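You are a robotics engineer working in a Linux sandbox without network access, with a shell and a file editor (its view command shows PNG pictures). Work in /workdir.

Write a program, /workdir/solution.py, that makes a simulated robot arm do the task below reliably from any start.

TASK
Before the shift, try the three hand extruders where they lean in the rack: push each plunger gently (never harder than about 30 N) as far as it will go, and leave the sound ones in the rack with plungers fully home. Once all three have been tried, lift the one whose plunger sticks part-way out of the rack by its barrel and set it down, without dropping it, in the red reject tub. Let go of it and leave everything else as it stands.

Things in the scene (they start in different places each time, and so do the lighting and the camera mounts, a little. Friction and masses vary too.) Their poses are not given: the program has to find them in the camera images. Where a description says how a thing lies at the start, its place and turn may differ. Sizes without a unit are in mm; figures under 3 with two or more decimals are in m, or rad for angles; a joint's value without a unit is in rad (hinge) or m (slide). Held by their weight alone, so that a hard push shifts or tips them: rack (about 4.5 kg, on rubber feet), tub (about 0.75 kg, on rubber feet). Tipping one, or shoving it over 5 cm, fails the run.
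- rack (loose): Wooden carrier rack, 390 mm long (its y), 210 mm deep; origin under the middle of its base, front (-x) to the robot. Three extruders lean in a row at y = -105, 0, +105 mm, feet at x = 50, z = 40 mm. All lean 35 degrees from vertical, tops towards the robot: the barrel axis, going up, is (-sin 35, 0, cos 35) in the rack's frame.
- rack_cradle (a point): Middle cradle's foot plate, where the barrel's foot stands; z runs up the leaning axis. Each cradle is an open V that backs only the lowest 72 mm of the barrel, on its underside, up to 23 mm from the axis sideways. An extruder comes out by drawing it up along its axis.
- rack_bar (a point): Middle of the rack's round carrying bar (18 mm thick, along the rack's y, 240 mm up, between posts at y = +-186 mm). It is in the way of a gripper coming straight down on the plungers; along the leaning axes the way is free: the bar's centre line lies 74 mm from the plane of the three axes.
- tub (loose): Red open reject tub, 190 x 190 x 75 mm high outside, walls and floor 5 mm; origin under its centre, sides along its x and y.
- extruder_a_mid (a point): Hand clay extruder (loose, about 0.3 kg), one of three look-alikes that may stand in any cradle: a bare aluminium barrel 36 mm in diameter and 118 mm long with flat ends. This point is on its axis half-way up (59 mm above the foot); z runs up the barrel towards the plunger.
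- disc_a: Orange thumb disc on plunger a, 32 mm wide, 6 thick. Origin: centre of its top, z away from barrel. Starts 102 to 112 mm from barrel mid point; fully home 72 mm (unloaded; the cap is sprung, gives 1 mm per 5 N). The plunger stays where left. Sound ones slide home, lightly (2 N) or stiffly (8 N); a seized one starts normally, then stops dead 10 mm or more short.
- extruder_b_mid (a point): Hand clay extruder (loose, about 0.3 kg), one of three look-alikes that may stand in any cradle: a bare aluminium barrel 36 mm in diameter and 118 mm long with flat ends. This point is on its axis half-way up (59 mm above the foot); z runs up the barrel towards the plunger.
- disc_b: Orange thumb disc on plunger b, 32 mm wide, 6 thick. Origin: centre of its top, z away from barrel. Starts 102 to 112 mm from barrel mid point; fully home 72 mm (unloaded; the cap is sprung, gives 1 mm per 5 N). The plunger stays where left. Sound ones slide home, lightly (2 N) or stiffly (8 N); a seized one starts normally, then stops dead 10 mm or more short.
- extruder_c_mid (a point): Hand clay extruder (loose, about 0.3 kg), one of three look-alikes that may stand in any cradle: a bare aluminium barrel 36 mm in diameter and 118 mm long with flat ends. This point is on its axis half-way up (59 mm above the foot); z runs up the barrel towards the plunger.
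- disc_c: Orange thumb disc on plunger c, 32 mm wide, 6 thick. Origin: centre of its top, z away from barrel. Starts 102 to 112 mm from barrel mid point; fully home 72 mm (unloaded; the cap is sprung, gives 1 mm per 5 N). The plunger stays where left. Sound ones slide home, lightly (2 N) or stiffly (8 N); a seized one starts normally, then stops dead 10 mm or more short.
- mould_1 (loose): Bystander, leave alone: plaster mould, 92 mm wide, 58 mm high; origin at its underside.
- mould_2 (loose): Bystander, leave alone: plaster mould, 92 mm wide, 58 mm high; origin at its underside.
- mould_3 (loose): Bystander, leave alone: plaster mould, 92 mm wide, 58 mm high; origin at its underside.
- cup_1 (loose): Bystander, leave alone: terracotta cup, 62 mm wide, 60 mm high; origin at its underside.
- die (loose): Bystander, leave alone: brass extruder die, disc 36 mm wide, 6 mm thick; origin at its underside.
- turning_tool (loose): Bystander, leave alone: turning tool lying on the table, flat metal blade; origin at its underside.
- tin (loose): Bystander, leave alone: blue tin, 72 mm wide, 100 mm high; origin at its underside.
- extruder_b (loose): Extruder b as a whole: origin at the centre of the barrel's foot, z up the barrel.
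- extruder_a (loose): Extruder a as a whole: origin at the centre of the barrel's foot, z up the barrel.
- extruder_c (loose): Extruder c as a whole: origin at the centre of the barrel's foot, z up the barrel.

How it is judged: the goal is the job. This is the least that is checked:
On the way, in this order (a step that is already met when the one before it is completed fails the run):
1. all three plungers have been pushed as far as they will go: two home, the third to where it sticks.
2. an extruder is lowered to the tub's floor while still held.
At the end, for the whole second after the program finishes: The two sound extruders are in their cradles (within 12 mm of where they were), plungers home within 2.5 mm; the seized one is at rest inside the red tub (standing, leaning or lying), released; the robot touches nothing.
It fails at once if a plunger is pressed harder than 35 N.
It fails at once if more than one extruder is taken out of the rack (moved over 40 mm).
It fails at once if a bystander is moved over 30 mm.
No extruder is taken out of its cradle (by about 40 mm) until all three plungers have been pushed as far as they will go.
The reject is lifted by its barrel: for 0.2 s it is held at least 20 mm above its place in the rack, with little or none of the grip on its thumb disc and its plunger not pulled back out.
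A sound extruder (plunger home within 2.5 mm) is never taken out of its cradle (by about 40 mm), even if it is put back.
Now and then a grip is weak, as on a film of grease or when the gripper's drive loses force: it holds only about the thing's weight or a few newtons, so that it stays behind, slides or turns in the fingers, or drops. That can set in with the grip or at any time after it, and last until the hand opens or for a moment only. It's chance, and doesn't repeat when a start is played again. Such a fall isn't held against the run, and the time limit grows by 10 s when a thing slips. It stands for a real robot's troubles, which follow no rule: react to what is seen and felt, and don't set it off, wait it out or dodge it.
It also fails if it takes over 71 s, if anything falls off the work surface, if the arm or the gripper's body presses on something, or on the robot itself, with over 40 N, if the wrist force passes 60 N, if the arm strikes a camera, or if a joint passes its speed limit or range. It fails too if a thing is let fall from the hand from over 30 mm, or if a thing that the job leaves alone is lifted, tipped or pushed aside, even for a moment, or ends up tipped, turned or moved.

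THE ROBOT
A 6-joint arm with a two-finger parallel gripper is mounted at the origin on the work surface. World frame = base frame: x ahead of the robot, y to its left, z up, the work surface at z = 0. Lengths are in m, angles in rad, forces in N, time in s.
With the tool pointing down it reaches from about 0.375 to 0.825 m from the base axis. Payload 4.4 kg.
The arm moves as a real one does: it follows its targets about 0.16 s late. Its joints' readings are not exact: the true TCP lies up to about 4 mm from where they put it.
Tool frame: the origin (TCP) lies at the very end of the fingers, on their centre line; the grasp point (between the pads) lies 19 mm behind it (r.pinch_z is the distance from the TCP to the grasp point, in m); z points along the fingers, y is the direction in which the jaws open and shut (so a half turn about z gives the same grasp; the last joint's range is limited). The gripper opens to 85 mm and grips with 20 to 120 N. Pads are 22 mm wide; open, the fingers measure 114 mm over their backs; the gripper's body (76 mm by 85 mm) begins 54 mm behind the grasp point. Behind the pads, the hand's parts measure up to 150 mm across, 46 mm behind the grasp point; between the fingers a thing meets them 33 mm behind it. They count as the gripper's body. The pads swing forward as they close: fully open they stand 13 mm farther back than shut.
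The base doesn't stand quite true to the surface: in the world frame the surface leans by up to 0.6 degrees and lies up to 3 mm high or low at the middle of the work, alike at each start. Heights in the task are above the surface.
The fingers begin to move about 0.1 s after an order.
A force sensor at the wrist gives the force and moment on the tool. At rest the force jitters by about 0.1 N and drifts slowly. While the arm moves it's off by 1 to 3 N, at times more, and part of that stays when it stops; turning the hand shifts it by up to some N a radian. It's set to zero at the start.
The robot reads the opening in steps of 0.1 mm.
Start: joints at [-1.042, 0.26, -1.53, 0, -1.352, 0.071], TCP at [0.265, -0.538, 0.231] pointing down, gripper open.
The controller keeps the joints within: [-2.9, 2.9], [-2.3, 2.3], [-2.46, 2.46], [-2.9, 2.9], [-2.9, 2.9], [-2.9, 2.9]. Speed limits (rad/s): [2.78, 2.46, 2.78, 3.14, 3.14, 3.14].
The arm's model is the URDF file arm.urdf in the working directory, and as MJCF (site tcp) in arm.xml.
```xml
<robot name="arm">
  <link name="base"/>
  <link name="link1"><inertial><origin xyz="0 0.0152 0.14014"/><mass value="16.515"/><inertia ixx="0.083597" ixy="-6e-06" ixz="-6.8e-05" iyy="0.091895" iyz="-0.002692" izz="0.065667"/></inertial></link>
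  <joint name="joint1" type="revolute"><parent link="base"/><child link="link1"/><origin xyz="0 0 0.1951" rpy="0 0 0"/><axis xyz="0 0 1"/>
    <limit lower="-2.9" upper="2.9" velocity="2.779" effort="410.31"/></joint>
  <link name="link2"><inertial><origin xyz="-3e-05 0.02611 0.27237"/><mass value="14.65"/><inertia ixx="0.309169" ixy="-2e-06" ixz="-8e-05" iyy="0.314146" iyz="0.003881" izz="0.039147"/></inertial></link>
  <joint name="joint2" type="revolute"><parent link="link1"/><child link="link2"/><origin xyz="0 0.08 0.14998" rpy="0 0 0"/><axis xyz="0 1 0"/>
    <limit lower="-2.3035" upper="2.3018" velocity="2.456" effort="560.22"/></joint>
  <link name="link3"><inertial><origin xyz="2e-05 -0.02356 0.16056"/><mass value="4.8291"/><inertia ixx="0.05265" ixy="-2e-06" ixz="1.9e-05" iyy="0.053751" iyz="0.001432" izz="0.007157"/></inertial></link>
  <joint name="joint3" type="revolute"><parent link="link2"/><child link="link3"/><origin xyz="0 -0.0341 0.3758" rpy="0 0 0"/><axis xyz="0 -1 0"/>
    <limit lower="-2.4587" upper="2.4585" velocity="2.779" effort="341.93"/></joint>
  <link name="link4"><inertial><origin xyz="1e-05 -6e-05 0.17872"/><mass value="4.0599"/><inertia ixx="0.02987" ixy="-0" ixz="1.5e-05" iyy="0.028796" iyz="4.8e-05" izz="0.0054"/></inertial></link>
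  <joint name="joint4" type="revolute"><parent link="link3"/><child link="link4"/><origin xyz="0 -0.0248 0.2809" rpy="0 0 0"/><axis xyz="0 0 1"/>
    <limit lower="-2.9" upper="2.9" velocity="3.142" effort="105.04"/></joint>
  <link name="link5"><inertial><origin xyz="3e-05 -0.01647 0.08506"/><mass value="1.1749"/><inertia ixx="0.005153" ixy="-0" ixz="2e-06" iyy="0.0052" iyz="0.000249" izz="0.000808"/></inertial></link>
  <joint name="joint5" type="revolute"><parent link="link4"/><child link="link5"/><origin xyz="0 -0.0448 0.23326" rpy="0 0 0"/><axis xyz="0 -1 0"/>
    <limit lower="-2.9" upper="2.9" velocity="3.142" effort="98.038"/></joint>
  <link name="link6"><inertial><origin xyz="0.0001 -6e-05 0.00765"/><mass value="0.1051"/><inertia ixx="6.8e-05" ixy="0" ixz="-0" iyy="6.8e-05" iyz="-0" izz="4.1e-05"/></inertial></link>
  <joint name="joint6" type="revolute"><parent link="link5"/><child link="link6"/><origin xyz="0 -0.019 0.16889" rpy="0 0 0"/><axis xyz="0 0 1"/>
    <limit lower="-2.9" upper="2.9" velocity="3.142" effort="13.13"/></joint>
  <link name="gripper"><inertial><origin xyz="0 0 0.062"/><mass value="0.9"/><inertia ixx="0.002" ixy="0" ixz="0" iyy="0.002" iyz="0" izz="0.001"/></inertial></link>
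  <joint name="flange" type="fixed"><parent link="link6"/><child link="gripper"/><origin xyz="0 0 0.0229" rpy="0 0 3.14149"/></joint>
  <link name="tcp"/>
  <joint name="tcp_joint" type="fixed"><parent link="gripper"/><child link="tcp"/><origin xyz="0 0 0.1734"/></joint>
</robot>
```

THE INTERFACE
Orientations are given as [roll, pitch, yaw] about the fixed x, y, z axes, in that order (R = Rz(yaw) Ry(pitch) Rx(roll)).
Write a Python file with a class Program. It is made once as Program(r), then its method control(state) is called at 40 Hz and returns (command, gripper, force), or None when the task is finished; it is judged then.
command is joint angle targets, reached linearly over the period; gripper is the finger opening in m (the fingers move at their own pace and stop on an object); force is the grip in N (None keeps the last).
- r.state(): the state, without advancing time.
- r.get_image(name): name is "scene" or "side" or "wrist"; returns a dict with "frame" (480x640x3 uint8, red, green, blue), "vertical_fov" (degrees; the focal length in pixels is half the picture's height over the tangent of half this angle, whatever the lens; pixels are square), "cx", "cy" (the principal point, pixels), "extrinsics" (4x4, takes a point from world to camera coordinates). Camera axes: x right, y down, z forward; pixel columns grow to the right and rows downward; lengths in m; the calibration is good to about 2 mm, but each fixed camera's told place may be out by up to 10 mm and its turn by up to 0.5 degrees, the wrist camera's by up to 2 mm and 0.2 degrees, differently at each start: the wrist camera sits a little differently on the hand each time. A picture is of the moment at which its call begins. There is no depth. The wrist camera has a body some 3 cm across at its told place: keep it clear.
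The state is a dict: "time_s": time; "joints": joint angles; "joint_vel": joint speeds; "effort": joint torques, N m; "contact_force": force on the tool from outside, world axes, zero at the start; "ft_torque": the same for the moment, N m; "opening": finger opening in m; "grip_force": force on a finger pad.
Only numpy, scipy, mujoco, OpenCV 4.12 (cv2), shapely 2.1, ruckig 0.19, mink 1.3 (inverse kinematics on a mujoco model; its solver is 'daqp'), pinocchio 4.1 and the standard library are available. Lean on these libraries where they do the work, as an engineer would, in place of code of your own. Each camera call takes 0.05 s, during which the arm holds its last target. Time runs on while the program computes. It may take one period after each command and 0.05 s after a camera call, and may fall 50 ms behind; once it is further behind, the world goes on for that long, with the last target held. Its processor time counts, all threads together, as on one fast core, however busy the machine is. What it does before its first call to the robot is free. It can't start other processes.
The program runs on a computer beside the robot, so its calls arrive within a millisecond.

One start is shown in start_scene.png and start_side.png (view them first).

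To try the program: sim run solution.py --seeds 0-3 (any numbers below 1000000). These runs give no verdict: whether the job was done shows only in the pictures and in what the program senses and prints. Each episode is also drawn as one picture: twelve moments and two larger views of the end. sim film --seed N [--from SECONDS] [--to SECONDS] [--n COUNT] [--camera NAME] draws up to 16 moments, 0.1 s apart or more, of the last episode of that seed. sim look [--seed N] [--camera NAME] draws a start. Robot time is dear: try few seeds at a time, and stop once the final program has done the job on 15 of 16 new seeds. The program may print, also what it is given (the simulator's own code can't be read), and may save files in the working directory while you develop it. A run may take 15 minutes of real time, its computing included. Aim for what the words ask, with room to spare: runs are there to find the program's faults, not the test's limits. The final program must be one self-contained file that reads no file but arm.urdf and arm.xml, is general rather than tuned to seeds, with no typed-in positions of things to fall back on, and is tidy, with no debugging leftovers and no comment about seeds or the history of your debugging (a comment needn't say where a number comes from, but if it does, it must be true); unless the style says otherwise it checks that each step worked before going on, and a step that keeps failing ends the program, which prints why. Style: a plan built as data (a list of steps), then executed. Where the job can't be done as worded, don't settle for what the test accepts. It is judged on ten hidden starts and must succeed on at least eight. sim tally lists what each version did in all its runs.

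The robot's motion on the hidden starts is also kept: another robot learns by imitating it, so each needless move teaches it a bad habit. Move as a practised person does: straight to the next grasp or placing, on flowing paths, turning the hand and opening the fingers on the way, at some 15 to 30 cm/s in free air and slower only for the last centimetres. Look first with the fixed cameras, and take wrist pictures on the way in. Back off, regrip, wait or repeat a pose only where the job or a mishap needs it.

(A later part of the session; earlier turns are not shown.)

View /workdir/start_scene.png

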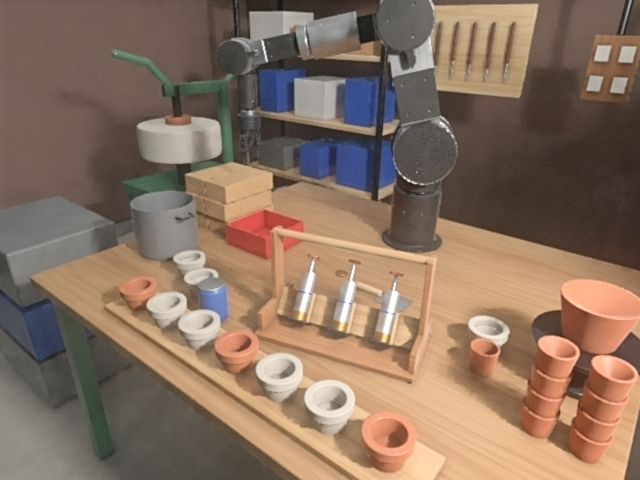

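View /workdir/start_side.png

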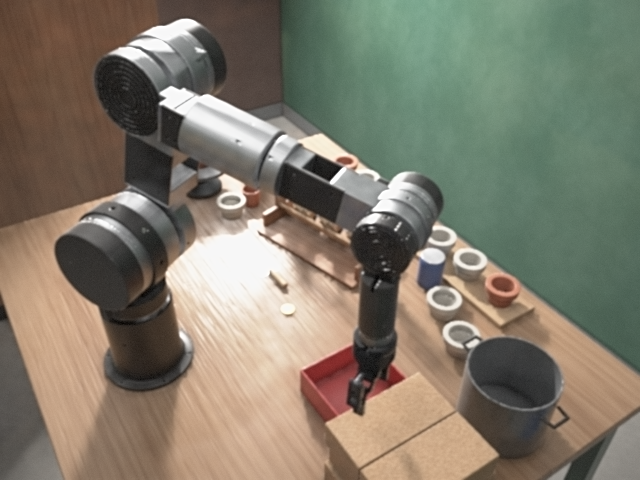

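```bash
cd /workdir; cp solution.py dev/v_old.py; cat > solution.py <<'E'
"""Try three hand extruders in their rack and put the seized one in the red tub.

The job is a list of steps (PLAN). Each step checks its own result and raises Mishap if it went wrong; the steps
that put it right are then run in its place.

A pose of the hand is [x, y, z, roll, pitch, yaw], with roll = pitch = 0 for fingers pointing straight down.
"Along" is a distance up an extruder's axis from its foot.
"""
from collections import Counter
from dataclasses import dataclass
from functools import cached_property
from itertools import product

import cv2
import mink
import mujoco
import numpy as np
from ruckig import InputParameter, Ruckig, Trajectory
from scipy.ndimage import gaussian_filter1d
from scipy.optimize import least_squares, minimize
from scipy.spatial.transform import Rotation
from shapely import MultiPoint

DT = 0.025
X, Y, Z = np.eye(3)

# The rack, in its own frame.
LEAN = np.radians(35)
RACK_UP = np.array([-np.sin(LEAN), 0, np.cos(LEAN)])
RACK_BACK = np.array([np.cos(LEAN), 0, np.sin(LEAN)])
RACK_FEET = np.array([[0.05, y, 0.04] for y in (-0.105, 0.0, 0.105)])
POST_Y = 0.186
LANE_X = -0.11                      # a line in front of the rack that is clear of its discs and posts

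# An extruder and the tub.
BARREL_R, BARREL_LEN = 0.018, 0.118
BRASS_AT, RING_AT = 0.0105, 0.067   # middles of the brass foot and of the blue ring
DISC_R, DISC_THICK = 0.0154, 0.006  # the radius is that of the flat top as it shows in pictures
DISC_HOME, DISC_START, DISC_OUT = 0.131, 0.166, 0.175
CAP_STIFFNESS = 5000.0
TUB_HALF, TUB_HEIGHT, TUB_WALL = 0.095, 0.075, 0.005

# The arm and the hand.
ELBOW_LIMIT = 2.435
PAD_HALF = 0.011
THROAT = 0.049                      # how far a thing may reach in past the fingertips
JAWS_OPEN, JAWS_WIDE = 0.056, 0.085
ON_BARREL, ON_ANYTHING = 0.0325, 0.004   # least openings that show the barrel, or anything at all, is held
FIRM_GRIP, LIGHT_GRIP = 60.0, 20.0

# Movement.
FAST, DRAW, NEAR = 0.27, 0.18, 0.12
PUSH_SPEED, TOUCH_SPEED, LEAST_SPEED = 0.035, 0.012, 0.003
TURN_RADIUS = 0.2                   # a turn of the hand counts as a move along an arc of this radius
HOVER, HIGH_HOVER = 0.187, 0.212    # fingertips above the discs; from the higher place they hide none of them
DRAW_LENGTH = 0.09
CARRY_HEIGHT = TUB_HEIGHT + 0.035   # of the extruder's underside
ABOVE_RACK = 0.30
FLOOR_GAP = 0.007                   # the last part of the way to the tub's floor is felt
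PUSH_CEILING, PUSH_DONE, TOUCH, BUMP = 25.0, 15.0, 4.0, 18.0
TRIES = 3

DELIVER = [("carry",), ("set_down",), ("let_go",), ("check_tub",)]
FROM_RACK = [("single_out",), ("grip_in_rack",), ("draw_out",), *DELIVER]
FROM_FALL = [("find_fallen",), ("grip_fallen",), ("lift_fallen",), *DELIVER]
PLAN = [("survey",), ("try_plunger", 0, HIGH_HOVER), ("try_plunger", 1, HOVER), ("try_plunger", 2, HOVER), *FROM_RACK]


class Mishap(Exception):
    """A step did not work."""


# ---------------------------------------------------------------- geometry

def rot_z(angle):
    return Rotation.from_euler("z", angle).as_matrix()


def unit(vectors):
    return vectors / (np.linalg.norm(vectors, axis=-1, keepdims=True) + 1e-12)


def wrap(angle):
    return (angle + np.pi) % (2 * np.pi) - np.pi


def tool_axes(pose):
    return Rotation.from_euler("xyz", pose[3:] + np.pi * X).as_matrix()


def make_pose(point, axes):
    """The pose at `point` with these tool axes, its yaw within a half turn of the point's bearing."""
    roll, pitch, yaw = Rotation.from_matrix(axes).as_euler("xyz")
    bearing = np.arctan2(point[1], point[0])
    return np.r_[point, wrap(roll - np.pi), pitch, bearing + wrap(yaw - bearing)]


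def shifted(pose, shift):
    return pose + np.r_[shift, 0, 0, 0]


@dataclass
class Frame:
    """A thing standing on the work surface."""
    origin: np.ndarray
    yaw: float

    def world(self, points):
        return points @ rot_z(self.yaw).T + self.origin

    def local(self, points):
        return (points - self.origin) @ rot_z(self.yaw)


class Rack(Frame):
    @property
    def up(self):
        return rot_z(self.yaw) @ RACK_UP

    @property
    def back(self):
        return rot_z(self.yaw) @ RACK_BACK

    def on_axis(self, cradle, along):
        return self.world(RACK_FEET[cradle] + along * RACK_UP)

    def along(self, points):
        return (self.local(points) - RACK_FEET[1]) @ RACK_UP


@dataclass
class Hold:
    """How the extruder sits in the hand, in tool axes. Its foot may really be up to `slack` nearer the hand."""
    foot: np.ndarray
    axis: np.ndarray
    slack: float = 0.0

    def placed(self, pose):
        axes = tool_axes(pose)
        return pose[:3] + axes @ self.foot, axes @ self.axis

    def pose_for(self, foot, pitch, yaw):
        pose = np.r_[0, 0, 0, 0, pitch, yaw]
        return shifted(pose, foot - tool_axes(pose) @ self.foot)


def resting_pitch(axis):
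    """For an extruder with `axis` in tool axes: the hand's pitch to set it down at, and whether it then stands."""
    upright = np.arctan2(-axis[0], -axis[2])
    stands = abs(upright) <= np.pi / 4
    return (upright if stands else upright - np.sign(upright) * np.pi / 2), stands


# ---------------------------------------------------------------- seeing

class View:
    """A picture with its camera's geometry."""

    def __init__(self, shot):
        world_to_camera = np.asarray(shot["extrinsics"])
        self.rgb = cv2.GaussianBlur(shot["frame"], (0, 0), 0.8).astype(np.float32)
        self.R, self.t = world_to_camera[:3, :3], world_to_camera[:3, 3]
        self.focal = self.rgb.shape[0] / 2 / np.tan(np.radians(shot["vertical_fov"]) / 2)
        self.centre = np.array([shot["cx"], shot["cy"]])
        self.eye = -self.R.T @ self.t

    def project(self, points):
        local = points @ self.R.T + self.t
        return local[..., :2] / np.maximum(local[..., 2:], 1e-3) * self.focal + self.centre

    def hit(self, pixels, point, normal):
        """Where the rays through `pixels` meet a plane."""
        flat = (pixels - self.centre) / self.focal
        rays = np.concatenate([flat, np.ones_like(flat[..., :1])], -1) @ self.R
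        return self.eye + rays * (((point - self.eye) @ normal) / (rays @ normal))[..., None]

    def colours(self, points):
        return sample(self.rgb, self.project(points))

    @cached_property
    def cool(self):
        """About 0 on wood and brass, 1 on bare aluminium and more on blue."""
        r, _, b = cv2.split(self.rgb + 8)
        return np.clip(1 + 3.5 * (b - r) / (b + r), -0.4, 2.0)

    @cached_property
    def yellow(self):
        """Higher on brass than on wood, orange or red."""
        r, g, b = cv2.split(self.rgb + 8)
        return 8 * (2 * g - r - b) / (r + g + b)

    @cached_property
    def red(self):
        r, g, b = cv2.split(self.rgb)
        return (r - g > 0.3 * r) & (g - b < 0.2 * (r - g)) & (r > 22)

    @cached_property
    def edges(self):
        return edge_field(self.rgb, 20)


def sample(image, pixels):
    """The image's values at a 2-D array of pixel positions."""
    return cv2.remap(image, pixels.astype(np.float32), None, cv2.INTER_LINEAR, borderMode=cv2.BORDER_REPLICATE)


def edge_field(rgb, noise):
    """Per pixel, cosine and sine of twice the direction in which the colour changes, faded where it is faint."""
    dx, dy = cv2.Sobel(rgb, -1, 1, 0, scale=0.125), cv2.Sobel(rgb, -1, 0, 1, scale=0.125)
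    xx, yy, xy = (cv2.transform(term, np.ones((1, 3))) for term in (dx * dx, dy * dy, dx * dy))
    total = xx + yy + noise
    return cv2.merge([(xx - yy) / total, 2 * xy / total])


def polish(cost, starts, steps):
    """The lowest local minimum of `cost` reached from any of `starts`."""
    simplex = np.vstack([np.zeros(len(steps)), np.diag(steps)])
    return min((minimize(cost, start, method="Nelder-Mead",
                         options=dict(initial_simplex=start + simplex, xatol=1e-3, fatol=2e-3)) for start in starts),
               key=lambda fit: fit.fun)


def barrel_pattern():
    """Points (along, sideways, towards the camera) on and round a barrel, and weights for View.cool there."""
    def skin(*alongs):
        return [(s, w, np.sqrt(BARREL_R ** 2 - w ** 2)) for s in alongs for w in (-0.011, 0, 0.011)]

    beside = [(s, w, 0) for s in (0.03, 0.055, 0.085, 0.11) for w in (-0.027, 0.027)]
    beyond = [(0.128, w, 0.012) for w in (-0.014, 0.014)]
    groups = [(skin(0.029, 0.043, 0.092, 0.108), 1.0), (beside + beyond, -0.7), (skin(BRASS_AT), -0.3),
              (skin(RING_AT), 0.7), (skin(RING_AT - 0.011, RING_AT + 0.011), -0.7)]
    return (np.vstack([points for points, _ in groups]),
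            np.concatenate([[weight / len(points)] * len(points) for points, weight in groups]))


def find_rack(view):
    """Search the arm's working area for the row of three leaning barrels."""
    pattern, weights = barrel_pattern()
    weights = np.tile(weights, 3) / 3

    def score(image, places, yaw):
        origins, turn = np.c_[places, np.zeros(len(places))], rot_z(yaw)
        up = turn @ RACK_UP
        side = unit(np.cross(up, view.eye - origins.mean(0)))
        points = (RACK_FEET @ turn.T)[:, None] + pattern @ [up, side, np.cross(side, up)]
        return sample(image, view.project(origins[:, None] + points.reshape(-1, 3))) @ weights

    cool = np.minimum(view.cool, 1.4)
    soft = cv2.GaussianBlur(cool, (0, 0), 1.5)
    grid = np.mgrid[0.38:0.84:0.012, -0.25:0.4:0.012].reshape(2, -1).T
    coarse = []
    for yaw in np.radians(np.arange(-42, 43, 7)):
        scores = score(soft, grid, yaw)
        coarse.append((scores.max(), *grid[scores.argmax()], yaw))
    best = polish(lambda x: -score(cool, x[None, :2], x[2])[0], np.array(sorted(coarse))[-3:, 1:], [0.006, 0.006, 0.05])
    if -best.fun < 0.4:
        raise Mishap("the rack is not to be seen")
    return Rack(np.r_[best.x[:2], 0.0], best.x[2])


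def find_tub(views, earlier=None):
    """The tub whose outline best covers the red in each view, part of it being hidden; None if there is none."""
    seen = []
    for view in views:
        mask = cv2.morphologyEx(view.red.astype(np.uint8), cv2.MORPH_OPEN, np.ones((3, 3)))
        _, labels, stats, middles = cv2.connectedComponentsWithStats(mask)
        places = view.hit(middles, Z * TUB_HEIGHT / 2, Z)
        areas = stats[:, cv2.CC_STAT_AREA] * (np.linalg.norm(places[:, :2], axis=1) < 0.9)
        areas[0] = 0
        if areas.max() > 200:
            place = places[areas.argmax()]
            parts = (areas > 0.01 * areas.max()) & (np.linalg.norm(places - place, axis=1) < 2 * TUB_HALF)
            hull = cv2.convexHull(cv2.findNonZero(parts[labels].astype(np.uint8)))[:, 0]
            seen.append((view, MultiPoint(hull).convex_hull.buffer(1.0, 1), place))
    if not seen:
        return None
    box = np.array(list(product((-TUB_HALF, TUB_HALF), (-TUB_HALF, TUB_HALF), (0, TUB_HEIGHT))))

    def misfit(x):
        corners = Frame(np.r_[x[:2], 0.0], x[2]).world(box)
        uncovered = [red.difference(MultiPoint(view.project(corners)).convex_hull).area / red.area
                     for view, red, _ in seen]
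        moved = np.linalg.norm((x - starts[0]) * [1, 1, TUB_HALF]) if earlier else 0.0
        return np.mean(np.sqrt(uncovered)) + 1.5 * moved

    middle = np.mean([place[:2] for _, _, place in seen], axis=0)
    starts = [np.r_[earlier.origin[:2], earlier.yaw]] if earlier else [np.r_[middle, yaw] for yaw in (0, np.pi / 4)]
    best = polish(misfit, starts, [0.015, 0.015, 0.2])
    return Frame(np.r_[best.x[:2], 0.0], best.x[2]) if best.fun < 0.45 else None


def find_disc(view, guess, up, reach):
    """The centre of a thumb disc's top within `reach` of `guess`, or None. Its apparent size gives the distance."""
    first = unit(np.cross(up, view.R[0]))
    plane = np.array([first, np.cross(up, first)])

    # Redraw the disc's plane at 1 mm a pixel and look for a warm-coloured patch with a round edge.
    rim = 20
    ticks = np.arange(-rim - round(reach * 1000), rim + round(reach * 1000) + 1) * 0.001
    flat = view.colours(guess + np.stack(np.meshgrid(ticks, ticks), -1) @ plane)
    edges = edge_field(flat, 60)
    down, right = np.mgrid[-rim:rim + 1, -rim:rim + 1]
    radius, twice = np.hypot(down, right), 2 * np.arctan2(down, right)
    ring, inner = np.exp(-((radius - 1000 * DISC_R) / 2) ** 2), radius < 12
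    roundness = (cv2.filter2D(edges[..., 0], -1, ring * np.cos(twice))
                 + cv2.filter2D(edges[..., 1], -1, ring * np.sin(twice))) / ring.sum()
    r, g, b = cv2.split(flat)
    warm = cv2.filter2D(((r - b > 0.22 * r) & (g > b)).astype(np.float32), -1, inner / inner.sum())
    score = (roundness * warm ** 3)[rim:-rim, rim:-rim]
    if score.max() < 0.2:
        return None
    row, column = np.unravel_index(score.argmax(), score.shape)
    centre = guess + ticks[[column + rim, row + rim]] @ plane

    # Going outwards, the first edge on each spoke is the rim of the top face.
    angles = np.linspace(0, 2 * np.pi, 56, endpoint=False)
    spokes = np.c_[np.cos(angles), np.sin(angles)] @ plane
    for span in (0.004, 0.002):
        points = centre + spokes[:, None] * (DISC_R + np.arange(-span, span + 1e-6, 0.0001))[:, None]
        change = np.linalg.norm(gaussian_filter1d(view.colours(points), 1.5, axis=1, order=1, mode="nearest"), axis=2)
        inside = change[:, 1:-1]
        peaks = ((inside >= change[:, :-2]) & (inside > change[:, 2:])
                 & (inside > np.maximum(0.6, 0.3 * change.max(1, keepdims=True))))
        edge = view.project(points[np.arange(len(spokes)), peaks.argmax(1) + 1][peaks.any(1)])
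        if len(edge) < len(spokes) / 2:
            return None
        fit = least_squares(lambda top: 1000 * (np.linalg.norm(view.hit(edge, top, up) - top, axis=1) - DISC_R),
                            centre, loss="cauchy", f_scale=0.3, x_scale=0.001, max_nfev=12)
        centre = fit.x
    return centre if (np.abs(fit.fun) < 0.5).sum() >= 0.45 * len(spokes) else None


class ExtruderFit:
    """Scores poses of one extruder against a picture: its contours, its blue ring and its brass foot."""
    GOOD = 0.6

    def __init__(self, view, length, blur):
        self.view = view
        self.edges = cv2.GaussianBlur(view.edges, (0, 0), blur)
        self.hues = cv2.GaussianBlur(cv2.merge([view.cool, view.yellow]), (0, 0), blur / 2)
        near = np.radians([-60, -35, -12, 12, 35, 60])

        def arc(along, radius, angles):
            return np.c_[np.full(len(angles), along), radius * np.sin(angles), radius * np.cos(angles)]

        circles = [(0.0, BARREL_R, near), (2 * BRASS_AT, BARREL_R, near), (BARREL_LEN, BARREL_R, near),
                   (length, DISC_R, near), (length, DISC_R, near + np.pi), (length - DISC_THICK, DISC_R, near)]
        sides = np.array([(s, w, 0) for s in np.linspace(0.006, 0.112, 9) for w in (-BARREL_R, BARREL_R)])
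        self.contour = np.vstack([sides] + [arc(*circle) for circle in circles])
        self.ahead = np.vstack([sides + 0.001 * X] + [arc(s, r, angles + 0.05) for s, r, angles in circles])
        self.bands = np.vstack([arc(s, BARREL_R, near) for s in
                                (RING_AT, RING_AT - 0.008, RING_AT + 0.008, BRASS_AT, 3 * BRASS_AT)]
                               + [arc(length - DISC_THICK / 2, 0.8 * DISC_R, near)])

    def score(self, feet, axes):
        side = unit(np.cross(axes, self.view.eye - feet))
        frames = np.stack([axes, side, np.cross(side, axes)], 1)
        contour, ahead, bands = (self.view.project(feet[:, None] + points @ frames)
                                 for points in (self.contour, self.ahead, self.bands))
        dx, dy = np.moveaxis(unit(ahead - contour), -1, 0)
        edges = sample(self.edges, contour)
        match = (edges[..., 0] * (dy * dy - dx * dx) - edges[..., 1] * 2 * dx * dy).mean(1)
        cool, yellow = sample(self.hues, bands).reshape(len(feet), 6, -1, 2).transpose(3, 1, 0, 2)
        ring, below, above, brass, bare, disc = range(6)
        return match + (0.4 * np.clip(cool[ring] - np.maximum(cool[below], cool[above]), 0, 1)
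                        + 0.1 * np.clip(cool[bare] - np.maximum(cool[brass], cool[disc]), -1, 1)
                        + 0.1 * np.clip(yellow[brass] - yellow[disc], -1, 1)).mean(1)


def underside(feet, axes):
    """The height of a barrel's lowest point."""
    rise = axes[..., 2]
    return feet[..., 2] + np.minimum(0, BARREL_LEN * rise) - BARREL_R * np.sqrt(np.maximum(1 - rise ** 2, 0))


def refine_extruder(views, foot, axis, length):
    """The best fitting (score, foot, axis) near a given pose and not sunk into the surface."""
    tilts = np.linalg.svd(axis[None])[2][1:]
    middle = foot + RING_AT * axis

    def unpack(x):
        axes = unit(axis + x[:, 3:] @ tilts)
        return middle + x[:, :3] - RING_AT * axes, axes

    random, best = np.random.default_rng(0), np.zeros(5)
    for blur, spread in ((3.0, 1.0), (1.2, 0.3)):
        fits = [ExtruderFit(view, length, blur) for view in views]
        covariance = np.diag(spread * np.array([0.004, 0.004, 0.012, 0.15, 0.15])) ** 2
        for _ in range(6):
            tries = np.vstack([best, random.multivariate_normal(best, covariance, 200)])
            feet, axes = unpack(tries)
            scores = (np.mean([fit.score(feet, axes) for fit in fits], axis=0)
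                      + 20 * np.minimum(underside(feet, axes) + 0.003, 0))
            elite = tries[np.argsort(-scores)[:20]]
            best, covariance = elite[0], 0.3 * covariance + np.cov(elite.T)
    return scores.max(), feet[scores.argmax()], axes[scores.argmax()]


def find_extruder(view, length, others):
    """The (foot, axis) of a loose extruder, or None. `others` are the middles of the two left in the rack."""
    _, green, blue = cv2.split(view.rgb)
    rings = ((cv2.morphologyEx(view.cool, cv2.MORPH_TOPHAT, np.ones((13, 13))) > 0.35)
             & (blue > np.maximum(green + 2, 55)))
    _, _, stats, middles = cv2.connectedComponentsWithStats(cv2.dilate(rings.astype(np.uint8), np.ones((3, 3))))
    apart = np.linalg.norm(middles[:, None] - view.project(others), axis=2).min(1)
    areas = stats[:, cv2.CC_STAT_AREA] * (apart > 0.03 * view.focal / np.linalg.norm(others[0] - view.eye))

    # Round each blue ring, try every height and every direction of the axis.
    count = np.arange(900)
    rise = 1 - count / 600
    directions = np.c_[np.sqrt(1 - rise ** 2)[:, None] * np.c_[np.cos(2.4 * count), np.sin(2.4 * count)], rise]
    fit, starts = ExtruderFit(view, length, 3.0), []
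    for blob in [k for k in np.argsort(-areas) if 50 < areas[k] < 2500][:6]:
        skin = np.array([view.hit(middles[blob], z * Z, Z) for z in np.arange(0.03, 0.125, 0.012)])
        skin, axes = np.repeat(skin, len(directions), 0), np.tile(directions, (len(skin), 1))
        front = np.cross(unit(np.cross(axes, view.eye - skin)), axes)
        feet = skin - 0.8 * BARREL_R * front - RING_AT * axes
        lowest = underside(feet, axes)
        feet, axes = (part[(lowest > -0.012) & (lowest < TUB_HEIGHT + 0.005)] for part in (feet, axes))
        scores = fit.score(feet, axes)
        for _ in range(3):
            k = scores.argmax()
            starts.append((scores[k], feet[k], axes[k]))
            scores[axes @ axes[k] > 0.9] = -1
    starts.sort(key=lambda start: -start[0])
    found = [refine_extruder([view], foot, axis, length) for _, foot, axis in starts[:4]]

    # One that stands under the camera hides its ring, and is known by its disc.
    disc = find_disc(view, np.r_[view.eye[:2], length + TUB_WALL], Z, 0.1)
    if disc is not None and -0.015 < disc[2] - length < 0.03:
        found.append((ExtruderFit.GOOD + 0.15, disc - length * Z, Z))
    found = [(score, foot, axis) for score, foot, axis in found if score > ExtruderFit.GOOD
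             and np.linalg.norm(others - foot - RING_AT * axis, axis=1).min() > 0.03]
    return max(found, key=lambda one: one[0])[1:] if found else None


# ---------------------------------------------------------------- choosing a grip on a fallen extruder

def obstacles(rack, tub, cradles):
    """Boxes (axes, middle, half sizes): surface, arm's base, rack, the extruders in `cradles`, and tub."""
    level, leaning, walls = rot_z(rack.yaw), rot_z(rack.yaw) @ np.c_[RACK_BACK, Y, RACK_UP], rot_z(tub.yaw)
    wall = TUB_HALF - TUB_WALL / 2
    boxes = [(level, rack.world(-0.1 * Z), (2.0, 2.0, 0.1)),
             (np.eye(3), 0.2 * Z, (0.12, 0.12, 0.25)),
             (level, rack.world(0.007 * Z), (0.105, 0.195, 0.007)),
             (level, rack.world(0.24 * Z), (0.009, POST_Y, 0.009)),
             (leaning, rack.on_axis(1, 0.034) - 0.015 * rack.back, (0.025, POST_Y, 0.038)),
             (walls, tub.world(rack.origin[2] * Z), (TUB_HALF, TUB_HALF, TUB_WALL))]
    boxes += [(leaning, rack.on_axis(k, DISC_HOME / 2), (BARREL_R, BARREL_R, DISC_HOME / 2)) for k in cradles]
    for side in (-1, 1):
        boxes += [(level, rack.world(side * POST_Y * Y), (0.085, 0.008, 0.057)),
                  (level, rack.world(side * POST_Y * Y), (0.02, 0.008, 0.252)),
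                  (walls, tub.world(side * wall * X), (TUB_WALL / 2, TUB_HALF, TUB_HEIGHT)),
                  (walls, tub.world(side * wall * Y), (TUB_HALF, TUB_WALL / 2, TUB_HEIGHT))]
    return boxes


def hand_points(opening):
    """Points on the outside of the fingers, their links, the gripper's body and the camera, in tool axes."""
    half = opening / 2
    sections = [(0.002, PAD_HALF, half + 0.007), (0.018, PAD_HALF, half + 0.014), (0.036, 0.014, half + 0.016),
                (0.055, 0.014, half + 0.032), (0.08, 0.014, half + 0.036), (0.1, 0.014, 0.07)]
    points = [(i * x, j * y, -back) for back, x, y in sections for i in (-1, 1) for j in (-1, 1)]
    points += [(0.039 * np.cos(a), 0.043 * np.sin(a), -back)
               for back in (0.073, 0.11, 0.15) for a in np.arange(12) * np.pi / 6]
    points += list(product((0.066, 0.083), (-0.018, 0.015), (-0.125, -0.157)))
    return np.array(points)


def clearance(points, boxes):
    """The least distance to any box for each row of points; negative inside one."""
    least = np.full(len(points), np.inf)
    for axes, middle, half in boxes:
        out = np.abs((points - middle) @ axes) - half
        distance = np.linalg.norm(np.maximum(out, 0), axis=-1) + np.minimum(out.max(-1), 0)
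        least = np.minimum(least, distance.min(1))
    return least


def barrel_grips(foot, axis, length, boxes, yaw):
    """Grips (pose, opening) across the barrel with room for the hand and its way in, the best first."""
    across = unit(np.cross(axis, Z)) if axis[2] < 0.995 else unit(np.cross(axis, rot_z(yaw) @ X))
    spine = np.linspace(0, length, 12)
    way_in = np.array([0, 0.012, 0.03, 0.06, 0.1, 0.14, 0.19])[:, None, None] * Z
    grips = []
    for spin, lean in product(np.radians(np.arange(0, 360, 15)), np.radians(np.arange(-120, 121, 15))):
        jaw = across * np.cos(spin) + np.cross(axis, across) * np.sin(spin)
        fingers = np.cross(jaw, axis) * np.sin(lean) - axis * np.cos(lean)
        tilt = np.arccos(np.clip(-fingers[2], -1, 1))
        if tilt > np.radians(36):
            continue
        axes = np.c_[np.cross(jaw, fingers), jaw, fingers]
        held = axis @ axes
        pitch, stands = resting_pitch(held)
        options = []
        for along, depth, opening in product((0.045, 0.062, 0.085, 0.109), (0.009, 0.004), (JAWS_OPEN, 0.046)):
            tip = foot + along * axis + depth * fingers
            body = (foot + spine[:, None] * axis - tip) @ axes
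            if not ((BARREL_R * abs(held[0]) - body[:, 2] > THROAT) & (np.abs(body[:, 0]) < 0.06)).any():
                awkward = 40 * (0.009 - depth) + 15 * (JAWS_OPEN - opening) + (0 if stands else 12 * abs(along - 0.062))
                options.append((tip, opening, awkward))
        if not options or abs(pitch) > np.radians(36):
            continue
        swept = np.array([tip + (hand_points(opening) - way_in).reshape(-1, 3) @ axes.T for tip, opening, _ in options])
        for (tip, opening, awkward), room in zip(options, clearance(swept, boxes)):
            pose = make_pose(tip, axes)
            cost = 300 * max(0.007 - room, 0) + tilt + abs(pitch) + awkward + 0.15 * abs(pose[5] - yaw)
            if room > -0.001:
                grips.append((cost, pose, opening))
    return [grip[1:] for grip in sorted(grips, key=lambda grip: grip[0])]


# ---------------------------------------------------------------- moving

class Arm:
    """Kinematics. Where a joint's range runs out, the hand keeps its place and gives up its direction."""

    def __init__(self):
        self.model = mujoco.MjModel.from_xml_path("arm.xml")
        self.model.jnt_range[:] += [0.015, -0.015]
        self.config = mink.Configuration(self.model)
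        self.task = mink.FrameTask("tcp", "site", position_cost=1.0, orientation_cost=0.1)
        self.limits = [mink.ConfigurationLimit(self.model)]

    def pose(self, joints):
        self.config.update(joints)
        tcp = self.config.get_transform_frame_to_world("tcp", "site")
        return make_pose(tcp.translation(), tcp.rotation().as_matrix())

    def solve(self, pose, joints, rounds=2, limited=True):
        self.config.update(joints)
        self.task.set_target(mink.SE3.from_rotation_and_translation(mink.SO3.from_matrix(tool_axes(pose)), pose[:3]))
        for _ in range(rounds):
            step = mink.solve_ik(self.config, [self.task], 1.0, "daqp", damping=1e-6,
                                 limits=self.limits if limited else [])
            self.config.integrate_inplace(step * min(1.0, 0.4 / max(np.abs(step).max(), 1e-9)), 1.0)
        return self.config.q

    def free_joints(self, pose):
        """The joint angles for a pose, elbow up, regardless of the joints' ranges."""
        bearing = np.arctan2(pose[1], pose[0])
        return self.solve(pose, np.array([bearing, -0.1, -2.2, 0.0, -0.9, bearing - pose[5]]), 8, limited=False)

    def reaches(self, pose):
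        joints = self.free_joints(pose)
        return (np.abs(joints) < [2.7, 2.1, ELBOW_LIMIT, 2.0, 2.3, 2.7]).all() and joints[4] < -0.2

    def easiest_pitch(self, pose):
        """The pose's pitch, or the nearest steeper one that does not fold the elbow beyond its range."""
        pose = pose.copy()
        for _ in range(4):
            excess = -self.free_joints(pose)[2] - ELBOW_LIMIT
            if excess < 0.003:
                break
            pose[4] += excess
        return pose[4]


class Stroke:
    """One smooth movement through poses, its corners rounded. Strokes that overlap in time add up."""

    def __init__(self, poses, speed, start, rounding):
        scale = np.repeat([1, TURN_RADIUS], 3)
        points = [poses[0]]
        u = np.linspace(0, 1, 16)[:, None]
        for before, corner, after in zip(poses, poses[1:], poses[2:]):
            legs = [(end - corner) * min(0.5, rounding / max(np.linalg.norm((end - corner) * scale), 1e-9))
                    for end in (before, after)]
            points.extend(corner + legs[0] * (1 - u) ** 2 + legs[1] * u ** 2)
        self.offsets = np.array(points + [poses[-1]]) - poses[0]
        self.marks = np.r_[0, np.cumsum(np.linalg.norm(np.diff(self.offsets, axis=0) * scale, axis=1) + 1e-8)]
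        request = InputParameter(1)
        request.target_position = [self.marks[-1]]
        request.max_velocity, request.max_acceleration, request.max_jerk = [speed], [0.9], [8.0]
        self.profile, self.start = Trajectory(1), start
        Ruckig(1).calculate(request, self.profile)

    def left(self, time):
        return self.marks[-1] - self.profile.at_time(np.clip(time - self.start, 0, self.profile.duration))[0][0]

    def offset(self, time):
        gone = self.marks[-1] - self.left(time)
        return np.array([np.interp(gone, self.marks, column) for column in self.offsets.T])


class Hand:
    """Drives the hand and watches what it feels. Methods that take time are generators of commands."""

    def __init__(self, robot):
        self.arm, self.robot = Arm(), robot
        self.forces = []
        self.sense(robot.state())
        self.joints = np.array(self.state["joints"])
        self.base, self.strokes, self.clock = self.actual, [], 0.0
        self.jaws, self.grip = self.opening, LIGHT_GRIP
        self.least_opening = None       # while something is held: a narrower opening means it has slipped
        self.touching = False           # contact is meant, until the force has died away

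    def sense(self, state):
        self.state, self.opening = state, state["opening"]
        self.forces = self.forces[-7:] + [np.array(state["contact_force"])]

    @property
    def actual(self):
        return self.arm.pose(np.array(self.state["joints"]))

    @property
    def goal(self):
        return self.base + sum(stroke.offsets[-1] for stroke in self.strokes)

    @property
    def steady_force(self):
        return np.mean(self.forces, axis=0)

    def tick(self, periods=1):
        force = np.linalg.norm(np.mean(self.forces[-2:], axis=0))
        if self.least_opening and self.opening < self.least_opening:
            raise Mishap("the extruder slipped from the fingers")
        if force > BUMP and not self.touching:
            raise Mishap(f"the hand ran into something ({force:.0f} N)")
        self.touching &= force > BUMP / 2
        self.clock += periods * DT
        for stroke in [stroke for stroke in self.strokes if stroke.left(self.clock) < 1e-7]:
            self.base = self.base + stroke.offsets[-1]
            self.strokes.remove(stroke)
        self.joints = self.arm.solve(self.base + sum(stroke.offset(self.clock) for stroke in self.strokes), self.joints)
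        yield self.joints, self.jaws, self.grip

    def stop(self):
        """Give up the movement under way and stay where the hand really is."""
        self.base, self.strokes = self.actual, []

    def head_for(self, poses, speed, rounding=0.07):
        self.strokes.append(Stroke([self.goal, *poses], speed, self.clock, rounding))
        return self.strokes[-1]

    def follow(self, stroke, left=0.0):
        while stroke.left(self.clock) > left + 1e-7:
            yield from self.tick()

    def move(self, poses, speed, left=0.0):
        yield from self.follow(self.head_for(poses, speed), left)

    def pause(self, seconds, until=lambda: False):
        for _ in range(round(seconds / DT)):
            if until():
                return
            yield from self.tick()

    def glance(self):
        """A wrist picture on the move: the target is set one period ahead, as it is held during the picture."""
        yield from self.tick(2)
        view = View(self.robot.get_image("wrist"))
        self.clock += DT
        return view

    def press(self, direction, speed, enough, travel, zero):
        """Creep along `direction` until it resists with `enough`; returns that force, or None after `travel`.

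        The arm follows late, so the target is kept so little ahead of it that a sprung cap which stopped dead
        would be loaded with no more than PUSH_CEILING.
        """
        start = self.goal[:3]
        while (self.goal[:3] - start) @ direction < travel:
            before, force = (zero - np.array(self.forces[-2:])) @ direction
            lead = (self.goal - self.actual)[:3] @ direction
            self.touching = True
            if force >= enough and before + force >= 1.4 * enough:
                self.base = shifted(self.base, -lead * direction)
                return force
            room = (PUSH_CEILING - max(force, 0.0)) / CAP_STIFFNESS - lead
            self.base = shifted(self.base, direction * np.clip(room, LEAST_SPEED * DT, speed * DT))
            yield from self.tick()
        return None

    def close_on_barrel(self):
        self.jaws, self.grip = 0.0, FIRM_GRIP
        openings = []
        while len(openings) < 8 or (np.ptp(openings[-3:]) > 0.0003 and len(openings) < 60):
            self.touching = True
            yield from self.tick()
            openings.append(self.opening)
        if not ON_BARREL < self.opening < 2 * BARREL_R + 0.003:
            raise Mishap(f"the jaws closed to {self.opening * 1000:.0f} mm, which is not the barrel")
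        self.least_opening = ON_BARREL

    def release(self, opening):
        self.least_opening, self.jaws = None, opening
        yield from self.pause(0.8, until=lambda: self.opening > 2 * BARREL_R + 0.004)


# ---------------------------------------------------------------- the job

class Program:
    def __init__(self, robot):
        self.robot, self.hand = robot, Hand(robot)
        self.rack = self.tub = None
        self.discs, self.stops = {}, {}     # by cradle: where its disc was seen, and where it was felt to stop
        self.reject = self.length = None    # the seized extruder's cradle, and its length from foot to disc
        self.hold = None                    # how it sits in the hand
        self.draw = None                    # first and last pose of its way out of the cradle
        self.fallen = None                  # (view, foot, axis) after a fall
        self.rest = None                    # (foot, axis) once it has been lowered to the tub's floor
        self.step = None
        self.commands = self.execute(PLAN)

    def control(self, state):
        self.hand.sense(state)
        return next(self.commands, None)

    def execute(self, plan):
        """Run the steps in turn. A step that returns a plan replaces the remaining steps with it."""
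        failures = Counter()
        while plan:
            step, *plan = plan
            self.step, *arguments = step
            try:
                instead = yield from getattr(self, self.step)(*arguments)
                plan = plan if instead is None else instead
            except Mishap as mishap:
                self.hand.stop()
                self.hand.least_opening, self.hand.touching = None, True
                failures[step] += 1
                print(f"{self.hand.state['time_s']:.1f} s, {self.step}: {mishap}")
                if failures[step] >= TRIES:
                    print(f"Giving up: {self.step} has failed {TRIES} times.")
                    yield from self.hand.tick()
                    return
                plan = self.remedy(step, plan)
        print(f"Done: the extruder from cradle {self.reject + 1} is in the tub.")

    def remedy(self, step, rest):
        """The plan to go on with after `step` has failed."""
        name = step[0]
        if name in ("survey", "stand_off", "find_fallen"):
            return [step, *rest]
        if name == "try_plunger":
            return [("stand_off", step[1]), (name, step[1], HIGH_HOVER), *rest]
        if name == "single_out":
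            again = [[("stand_off", cradle), ("try_plunger", cradle, HIGH_HOVER)] for cradle in (2, 1, 0)]
            return [*sum(again, []), step, *rest]
        return [("take_stock",)]

    # ------------------------------------------------------------ trying the plungers

    def survey(self):
        """Find the rack and the tub with the fixed cameras."""
        yield from self.hand.tick()
        scene, side = (View(self.robot.get_image(name)) for name in ("scene", "side"))
        self.rack, self.tub = find_rack(scene), find_tub([scene, side])
        if self.tub is None:
            raise Mishap("the red tub is not to be seen")

    def on_axis(self, cradle, along):
        """A point on an extruder's axis, as exactly as that is known."""
        point = self.discs.get(cradle, self.rack.on_axis(cradle, along))
        return point + (along - self.rack.along(point)) * self.rack.up

    def rack_pose(self, cradle, along, pitch=None):
        """The fingertips on an extruder's axis, pointing down it as nearly as the elbow allows.

        A hand that has to stand steeper comes nearer the bar, and is set off a little to the other side.
        """
        pose = np.r_[self.on_axis(cradle, along), 0.0, -LEAN, self.rack.yaw]
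        pose[4] = self.hand.arm.easiest_pitch(shifted(pose, -0.004 * self.rack.back)) if pitch is None else pitch
        return shifted(pose, -min(0.005, 0.03 * (pose[4] + LEAN)) * self.rack.back)

    def round_the_post(self, start, end):
        """The via pose, if one is needed, that keeps a move between two poses in front of the rack's near post."""
        a, b = self.rack.local(start[:3]), self.rack.local(end[:3])
        gate = -POST_Y - 0.04
        if (a[1] - gate) * (b[1] - gate) >= 0:
            return []
        share = (gate - a[1]) / (b[1] - a[1])
        excess = a[0] + share * (b[0] - a[0]) - LANE_X
        return [shifted(start + share * (end - start), -excess * rot_z(self.rack.yaw) @ X)] if excess > 0.005 else []

    def back_off(self, along, left):
        """Rise along the rack's axes to `along`, going on when `left` remains."""
        rise = along - self.rack.along(self.hand.goal[:3])
        if rise > 0:
            yield from self.hand.move([shifted(self.hand.goal, rise * self.rack.up)], FAST, left(rise))

    def sight_disc(self, view, cradle):
        heights = [self.rack.along(self.stops[cradle])] if cradle in self.stops else []
        for along in heights + [DISC_START]:
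            centre = find_disc(view, self.on_axis(cradle, along), self.rack.up, 0.02 if self.discs else 0.045)
            if centre is not None and abs(self.rack.along(centre) - along) < 0.035:
                return centre
        return None

    def note_disc(self, cradle, centre):
        """Correct the rack's place from the discs seen so far, and its turn once all three have been."""
        self.discs[cradle] = centre
        cradles = sorted(self.discs)
        centres = np.array([self.discs[k] for k in cradles])
        for _ in range(2):
            feet = centres - np.outer(centres[:, 2] - RACK_FEET[0, 2], self.rack.up / RACK_UP[2])
            if len(cradles) == 3:
                row = feet[-1] - feet[0]
                self.rack.yaw = np.arctan2(-row[0], row[1])
        self.rack.origin = self.rack.origin + (feet - self.rack.world(RACK_FEET[cradles])).mean(0)

    def try_plunger(self, cradle, hover):
        """Sight the disc on the way in, push it with shut fingers until it stops, and note where that is."""
        hand = self.hand
        hand.jaws = 0.0
        if self.stops:
            yield from self.back_off(hover, left=lambda rise: rise - 0.008)
        above = self.rack_pose(cradle, hover)
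        approach = hand.head_for([*self.round_the_post(hand.goal, above), above], FAST, rounding=0.12)
        yield from hand.follow(approach, left=0.05)
        centre = self.sight_disc((yield from hand.glance()), cradle)
        if centre is None:
            raise Mishap(f"no thumb disc seen in cradle {cradle + 1}")
        self.note_disc(cradle, centre)
        top = max(self.rack.along(centre), self.rack.along(self.stops.get(cradle, centre)))
        pitch = self.rack_pose(cradle, top + 0.01)[4]
        tip = PAD_HALF * np.sin(pitch + LEAN)   # a tilted fingertip leads with its edge
        yield from hand.follow(approach, left=0.03)
        yield from hand.pause(1.0, until=lambda: hand.opening < 0.015)

        zero, up = hand.steady_force, self.rack.up
        yield from hand.move([self.rack_pose(cradle, top + tip + 0.005, pitch)], NEAR)
        yield from hand.follow(approach)
        force = yield from hand.press(-up, PUSH_SPEED, PUSH_DONE, top - DISC_HOME + 0.022, zero)
        if force is None:
            raise Mishap(f"the plunger in cradle {cradle + 1} was not felt to stop")
        self.stops[cradle] = centre + up * ((hand.actual[:3] - centre) @ up - tip + force / CAP_STIFFNESS)

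    def single_out(self):
        """Two plungers must have gone home alike, and the third have stopped clearly short of them."""
        yield from self.hand.tick()
        heights = self.rack.along(np.array([self.stops[k] for k in range(3)]))
        low, middle, high = np.sort(heights)
        if middle - low > 0.005 or high - middle < 0.006 or abs(low - DISC_HOME) > 0.014:
            raise Mishap(f"the plungers stop at {np.round(heights * 1000)} mm: not two home and one short")
        self.rack.origin = self.rack.origin + ((low + middle) / 2 - DISC_HOME) * self.rack.up
        self.reject = int(heights.argmax())
        self.length = self.rack.along(self.stops[self.reject])
        print(f"The plungers stop {np.round((heights - (low + middle) / 2) * 1000, 1)} mm short of home.")

    # ------------------------------------------------------------ taking the reject to the tub

    def take_hold(self, foot, axis):
        yield from self.hand.close_on_barrel()
        pose = self.hand.goal
        axes = tool_axes(pose)
        self.hold = Hold((foot - pose[:3]) @ axes * (1 - Y), unit(axis @ axes * (1 - Y)))

    def grip_in_rack(self):
        """Pass the open fingers over the disc and close them on the top of the barrel."""
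        hand = self.hand
        along = max(self.length - THROAT, BARREL_LEN - 0.022)
        along += 0.015 * (self.rack_pose(self.reject, along)[4] + LEAN)     # keeps the camera off the bar
        grasp = self.rack_pose(self.reject, along)
        drawn = shifted(grasp, DRAW_LENGTH * self.rack.up)
        self.draw = grasp, drawn
        hand.jaws = JAWS_OPEN
        if np.linalg.norm(hand.goal[:3] - self.stops[self.reject]) > 0.05:
            yield from self.back_off(self.length + 0.018, left=lambda rise: rise - 0.008)
            yield from hand.move([self.rack_pose(self.reject, self.length + 0.018)], FAST, left=0.012)
        else:
            yield from hand.move([self.rack_pose(self.reject, self.length + 0.006)], NEAR)
        yield from hand.pause(1.0, until=lambda: hand.opening > 0.03)
        yield from hand.move([grasp], NEAR)
        yield from hand.pause(0.05)
        yield from self.take_hold(self.on_axis(self.reject, 0.0), self.rack.up)

    def draw_out(self):
        """Draw the extruder up its axis until its foot is past the cradle."""
        grasp, drawn = self.draw
        foot = self.hold.placed(drawn)[0]
        pose = self.hold.pose_for(foot, self.hand.arm.easiest_pitch(drawn), grasp[5])
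        yield from self.hand.move([pose], DRAW, left=0.02)

    def placing(self):
        """The pose at which the extruder rests in the middle of the tub: standing, or lying along a diagonal."""
        pitch, stands = resting_pitch(self.hold.axis)
        yaw, bearing = self.hand.goal[5], np.arctan2(self.tub.origin[1], self.tub.origin[0])
        floor = self.tub.origin + (self.rack.origin[2] + TUB_WALL) * Z
        yaws = yaw + np.arange(8) * np.pi / 4 if stands else self.tub.yaw + (np.arange(4) + 0.5) * np.pi / 2
        for heading in sorted(bearing + wrap(yaws - bearing), key=lambda heading: abs(heading - yaw)):
            axis = self.hold.placed(np.r_[0, 0, 0, 0, pitch, heading])[1]
            foot = floor if stands else floor + BARREL_R * Z - axis * self.length / 2
            pose = self.hold.pose_for(foot, pitch, heading)
            if self.hand.arm.reaches(pose):
                return pose
        raise Mishap("the tub is out of reach with this grip")

    def way_to_tub(self):
        """Poses out in front of the rack, over the tub's wall and down to just above its floor."""
        here, place = self.hand.goal, self.placing()
        over = shifted(place, (CARRY_HEIGHT - TUB_WALL) * Z)
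        _, y, _ = self.rack.local(here[:3])
        out = []
        if not resting_pitch(self.hold.axis)[1]:
            over[2] = max(over[2], here[2])
        elif self.draw and y > -POST_Y:
            lane = self.rack.world(np.array([LANE_X, y - 0.05, CARRY_HEIGHT]))
            out = [self.hold.pose_for(lane, *place[4:])]
        return [*out, *self.round_the_post([here, *out][-1], over), over, shifted(place, FLOOR_GAP * Z)]

    def hold_has_changed(self, view, pose):
        """Look at the disc and the barrel in the hand; note it if they have slid or turned."""
        hold, axes = self.hold, tool_axes(pose)
        expected = hold.foot + self.length * hold.axis
        for slide, turn in product((0.0, 0.012), (0.0, -0.4, 0.4)):
            axis = Rotation.from_rotvec(turn * Y).apply(hold.axis)
            disc = find_disc(view, pose[:3] + axes @ (expected - slide * axis), axes @ axis, 0.016)
            if disc is not None:
                break
        else:
            self.hold = Hold(hold.foot - 0.02 * hold.axis, hold.axis, 0.02)
            return True
        turns = np.radians(np.arange(-44, 45, 2))
        tried = Rotation.from_rotvec(np.outer(turns, Y)).apply(hold.axis)
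        best = ExtruderFit(view, self.length, 2.0).score(disc - self.length * tried @ axes.T, tried @ axes.T).argmax()
        disc = (disc - pose[:3]) @ axes
        slide = (expected - disc) @ hold.axis
        print("inhand", (1000 * (disc - expected)).round(1), round(1000 * slide, 1), np.degrees(turns[best]).round())
        if slide < 0.004 and abs(turns[best]) < np.radians(7):
            return False
        self.hold = Hold(disc * (1 - Y) - (self.length + 0.004) * tried[best], tried[best], 0.008)
        return True

    def carry(self):
        """Swing the extruder over to the tub, looking on the way whether it still sits in the hand as it did."""
        hand = self.hand
        stroke = hand.head_for(self.way_to_tub(), FAST)
        yield from hand.follow(stroke, left=0.14)
        if resting_pitch(self.hold.axis)[1] and not self.hold.slack:
            view = yield from hand.glance()
            if self.hold_has_changed(view, hand.arm.pose(np.array(view.joints))):
                print("The extruder may have shifted in the fingers; allowing for that.")
                hand.stop()
                stroke = hand.head_for(self.way_to_tub(), DRAW)
        yield from hand.follow(stroke, left=0.06)
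        hand.grip = LIGHT_GRIP      # should the floor come early, the barrel gives way in the fingers
        yield from hand.follow(stroke)

    def set_down(self):
        """Feel for the tub's floor."""
        hand = self.hand
        yield from hand.pause(0.1)
        speed = TOUCH_SPEED if hand.opening > ON_BARREL else PUSH_SPEED
        z0 = hand.goal[2]
        force = yield from hand.press(-Z, speed, TOUCH, FLOOR_GAP + self.hold.slack + 0.015, hand.steady_force)
        print("floor", force, round(1000 * (hand.actual[2] - z0 + FLOOR_GAP), 1))
        if force is None:
            raise Mishap("the tub's floor was not felt")
        foot, axis = self.hold.placed(hand.goal)
        foot[2] = self.rack.origin[2] + TUB_WALL + BARREL_R * (axis[2] < 0.5)
        self.rest = foot, axis

    def let_go(self):
        """Open the fingers and rise clear of the disc."""
        hand = self.hand
        yield from hand.release(JAWS_OPEN)
        clear = hand.goal
        clear[2] = max(clear[2] + 0.04, self.length + 0.03)
        yield from hand.move([clear], DRAW)

    def in_tub(self, foot, axis):
        ends = self.tub.local(np.array([foot, foot + self.length * axis]))
        return np.abs(ends[:, :2]).max() < TUB_HALF + 0.005 and underside(foot, axis) < 0.02

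    def check_tub(self):
        """The extruder must be seen where it was set down."""
        yield from self.hand.pause(0.1)
        view = yield from self.hand.glance()
        foot, axis = self.rest
        if axis[2] > 0.5:
            seen = any(find_disc(view, foot + along * Z, Z, 0.025) is not None for along in (self.length, DISC_START))
        else:
            seen = refine_extruder([view], foot, axis, self.length)[0] > ExtruderFit.GOOD
        if not seen:
            raise Mishap("the extruder is not seen where it was set down")

    # ------------------------------------------------------------ putting things right

    def stand_off(self, cradle):
        """Go to where the wrist camera has a free view of a cradle."""
        yield from self.back_off(HIGH_HOVER, left=lambda rise: rise / 3)
        above = self.rack_pose(cradle, HIGH_HOVER)
        yield from self.hand.move([*self.round_the_post(self.hand.goal, above), above], DRAW)
        yield from self.hand.pause(0.2)

    def take_stock(self):
        """After a slip or a knock, choose how to go on from where the hand is and what it still holds."""
        hand = self.hand
        shut = hand.jaws == 0.0
        yield from hand.pause(0.4, until=lambda: not shut or hand.opening < ON_ANYTHING)
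        holding = shut and hand.opening > ON_ANYTHING
        if self.draw and np.linalg.norm(np.cross(hand.goal[:3] - self.draw[0][:3], self.rack.up)) < 0.012:
            return [("put_back",)] * holding + [("stand_off", self.reject), ("look_in_cradle",)]
        if self.draw and not self.hold:
            return [("stand_off", self.reject), ("look_in_cradle",)]
        if not holding or not self.hold:
            return FROM_FALL

        # Still held, but lower in the fingers or only by the disc: go on, with room for the worst.
        hand.least_opening = hand.opening - 0.003
        hand.grip = FIRM_GRIP
        if resting_pitch(self.hold.axis)[1]:
            longest = BARREL_LEN if hand.opening > ON_BARREL else DISC_OUT
            self.hold = Hold(-longest * self.hold.axis, self.hold.axis, longest - BARREL_LEN + 0.025)
        rise = CARRY_HEIGHT - underside(*self.hold.placed(hand.goal))
        yield from hand.move([shifted(hand.goal, max(rise, 0.01) * Z)], NEAR, left=0.01)
        return DELIVER

    def put_back(self):
        """Lower what is still held back into its cradle and open the fingers."""
        hand, up = self.hand, self.rack.up
        grasp = self.draw[0]
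        rise = (hand.goal[:3] - grasp[:3]) @ up
        yield from hand.move([shifted(grasp, rise * up)], NEAR)
        speed = TOUCH_SPEED if hand.opening > ON_BARREL else PUSH_SPEED
        yield from hand.press(-up, speed, PUSH_DONE, rise, hand.steady_force)
        yield from hand.release(JAWS_OPEN)

    def look_in_cradle(self):
        """If the reject is still in its cradle, try its plunger again, as the fingers may have pulled it."""
        self.hold = None
        centre = self.sight_disc((yield from self.hand.glance()), self.reject)
        if centre is None or np.linalg.norm(np.cross(centre - self.stops[self.reject], self.rack.up)) > 0.008:
            return FROM_FALL
        return [("try_plunger", self.reject, HIGH_HOVER), *FROM_RACK]

    def find_fallen(self):
        """Look from above: where it fell, then over the tub and along the front of the rack."""
        hand = self.hand
        self.hold = self.draw = None
        here = hand.goal
        low = here[2] < self.length + 0.03
        hand.jaws = JAWS_OPEN if low else JAWS_WIDE
        if low:
            yield from hand.move([shifted(here, -0.08 * tool_axes(here)[:, 2])], NEAR, left=0.02)
            hand.jaws = JAWS_WIDE
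        sound = np.array([self.rack.on_axis(k, RING_AT) for k in range(3) if k != self.reject])
        front = [self.rack.world(np.array([x, y, 0])) for x, y in ((-0.13, -0.2), (-0.13, 0.1), (0.1, 0.0))]
        for spot in [hand.goal[:3], self.tub.origin, *front]:
            yield from hand.move([np.r_[spot[:2], ABOVE_RACK, 0, 0, np.arctan2(spot[1], spot[0])]], FAST)
            yield from hand.pause(0.4)
            view = yield from hand.glance()
            found = find_extruder(view, self.length, sound)
            if found is None:
                continue
            self.fallen = view, *found
            print("fallen", found)
            if view.red.mean() > 0.05:
                self.tub = find_tub([view], self.tub) or self.tub
            return [] if self.rest and self.in_tub(*found) else None
        raise Mishap("the fallen extruder is not to be seen")

    def best_grip(self, foot, axis):
        boxes = obstacles(self.rack, self.tub, [k for k in range(3) if k != self.reject])
        for pose, opening in barrel_grips(foot, axis, self.length, boxes, self.hand.goal[5])[:150]:
            if self.hand.arm.reaches(pose):
                return pose, opening
        raise Mishap("there is no room to grip the fallen extruder")

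    def grip_fallen(self):
        """Come in along the fingers, fix the extruder's pose with a second picture, and grip its barrel."""
        hand = self.hand
        first, foot, axis = self.fallen
        grasp, _ = self.best_grip(foot, axis)
        back = -tool_axes(grasp)[:, 2]
        entry = (ABOVE_RACK - grasp[2]) / back[2]
        hand.jaws = JAWS_OPEN
        yield from hand.move([shifted(grasp, entry * back), shifted(grasp, 0.1 * back)], FAST)
        yield from hand.pause(0.25)
        second = yield from hand.glance()
        disc = find_disc(second, foot + self.length * axis, axis, 0.015) if axis[2] > 0.99 else None
        if disc is not None:
            foot = disc - self.length * axis
        else:
            score, foot, axis = refine_extruder([first, second], foot, axis, self.length)
            print("two views", score, foot, axis)
            if score < ExtruderFit.GOOD - 0.1:
                raise Mishap("the fallen extruder is not where it was first seen")
        grasp, hand.jaws = self.best_grip(foot, axis)
        print("grasp", grasp, hand.jaws)
        back = -tool_axes(grasp)[:, 2]
        yield from hand.move([shifted(grasp, 0.08 * back), shifted(grasp, 0.03 * back)], NEAR, left=0.005)
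        yield from hand.move([grasp], 0.04)
        yield from hand.pause(0.1)
        yield from self.take_hold(foot, axis)

    def lift_fallen(self):
        """Lift it out the way the hand came in. One that fell flat or upright into the tub is only set down anew."""
        hand = self.hand
        grasp = hand.goal
        foot, axis = self.hold.placed(grasp)
        if self.in_tub(foot, axis) and not 0.15 < abs(axis[2]) < 0.98:
            yield from hand.move([shifted(grasp, 0.025 * Z)], NEAR)
            hand.grip = LIGHT_GRIP
            yield from hand.move([shifted(grasp, FLOOR_GAP * Z)], NEAR)
            return DELIVER[1:]
        back = -tool_axes(grasp)[:, 2]
        by_rack = self.rack.local(grasp[:3])[1] > -POST_Y - self.length and not resting_pitch(self.hold.axis)[1]
        rise = (ABOVE_RACK if by_rack else CARRY_HEIGHT) - underside(foot, axis)
        yield from hand.move([shifted(grasp, max(rise, 0.02) / back[2] * back)], DRAW, left=0.02)
E
python - <<'E'
s=open('/workdir/solution.py').read()
s=s.replace("hand.arm.pose(np.array(view.joints))","hand.actual")
open('/workdir/solution.py','w').write(s)
s=open('/workdir/dev/logwrap.py').read()
s=s.replace("s.o.state,","s.o.hand.state,").replace("getattr(s,'target',None)","s.hand.goal").replace("'tub','tub_yaw',","").replace("if hasattr(s,'rack'): k['rack']=(s.rack.origin,s.rack.yaw)","if s.rack: k['rack']=(s.rack.origin,s.rack.yaw);k['tub']=(s.tub.origin,s.tub.yaw)").replace("s.tub[0]","s.tub.origin[0]")
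open('/workdir/dev/logwrap.py','w').write(s)
E
sed -i 's/s.tub\[0\]/s.tub.origin[0]/' dev/drop.py; dev/run.sh 0,1,4,5,6,22
```

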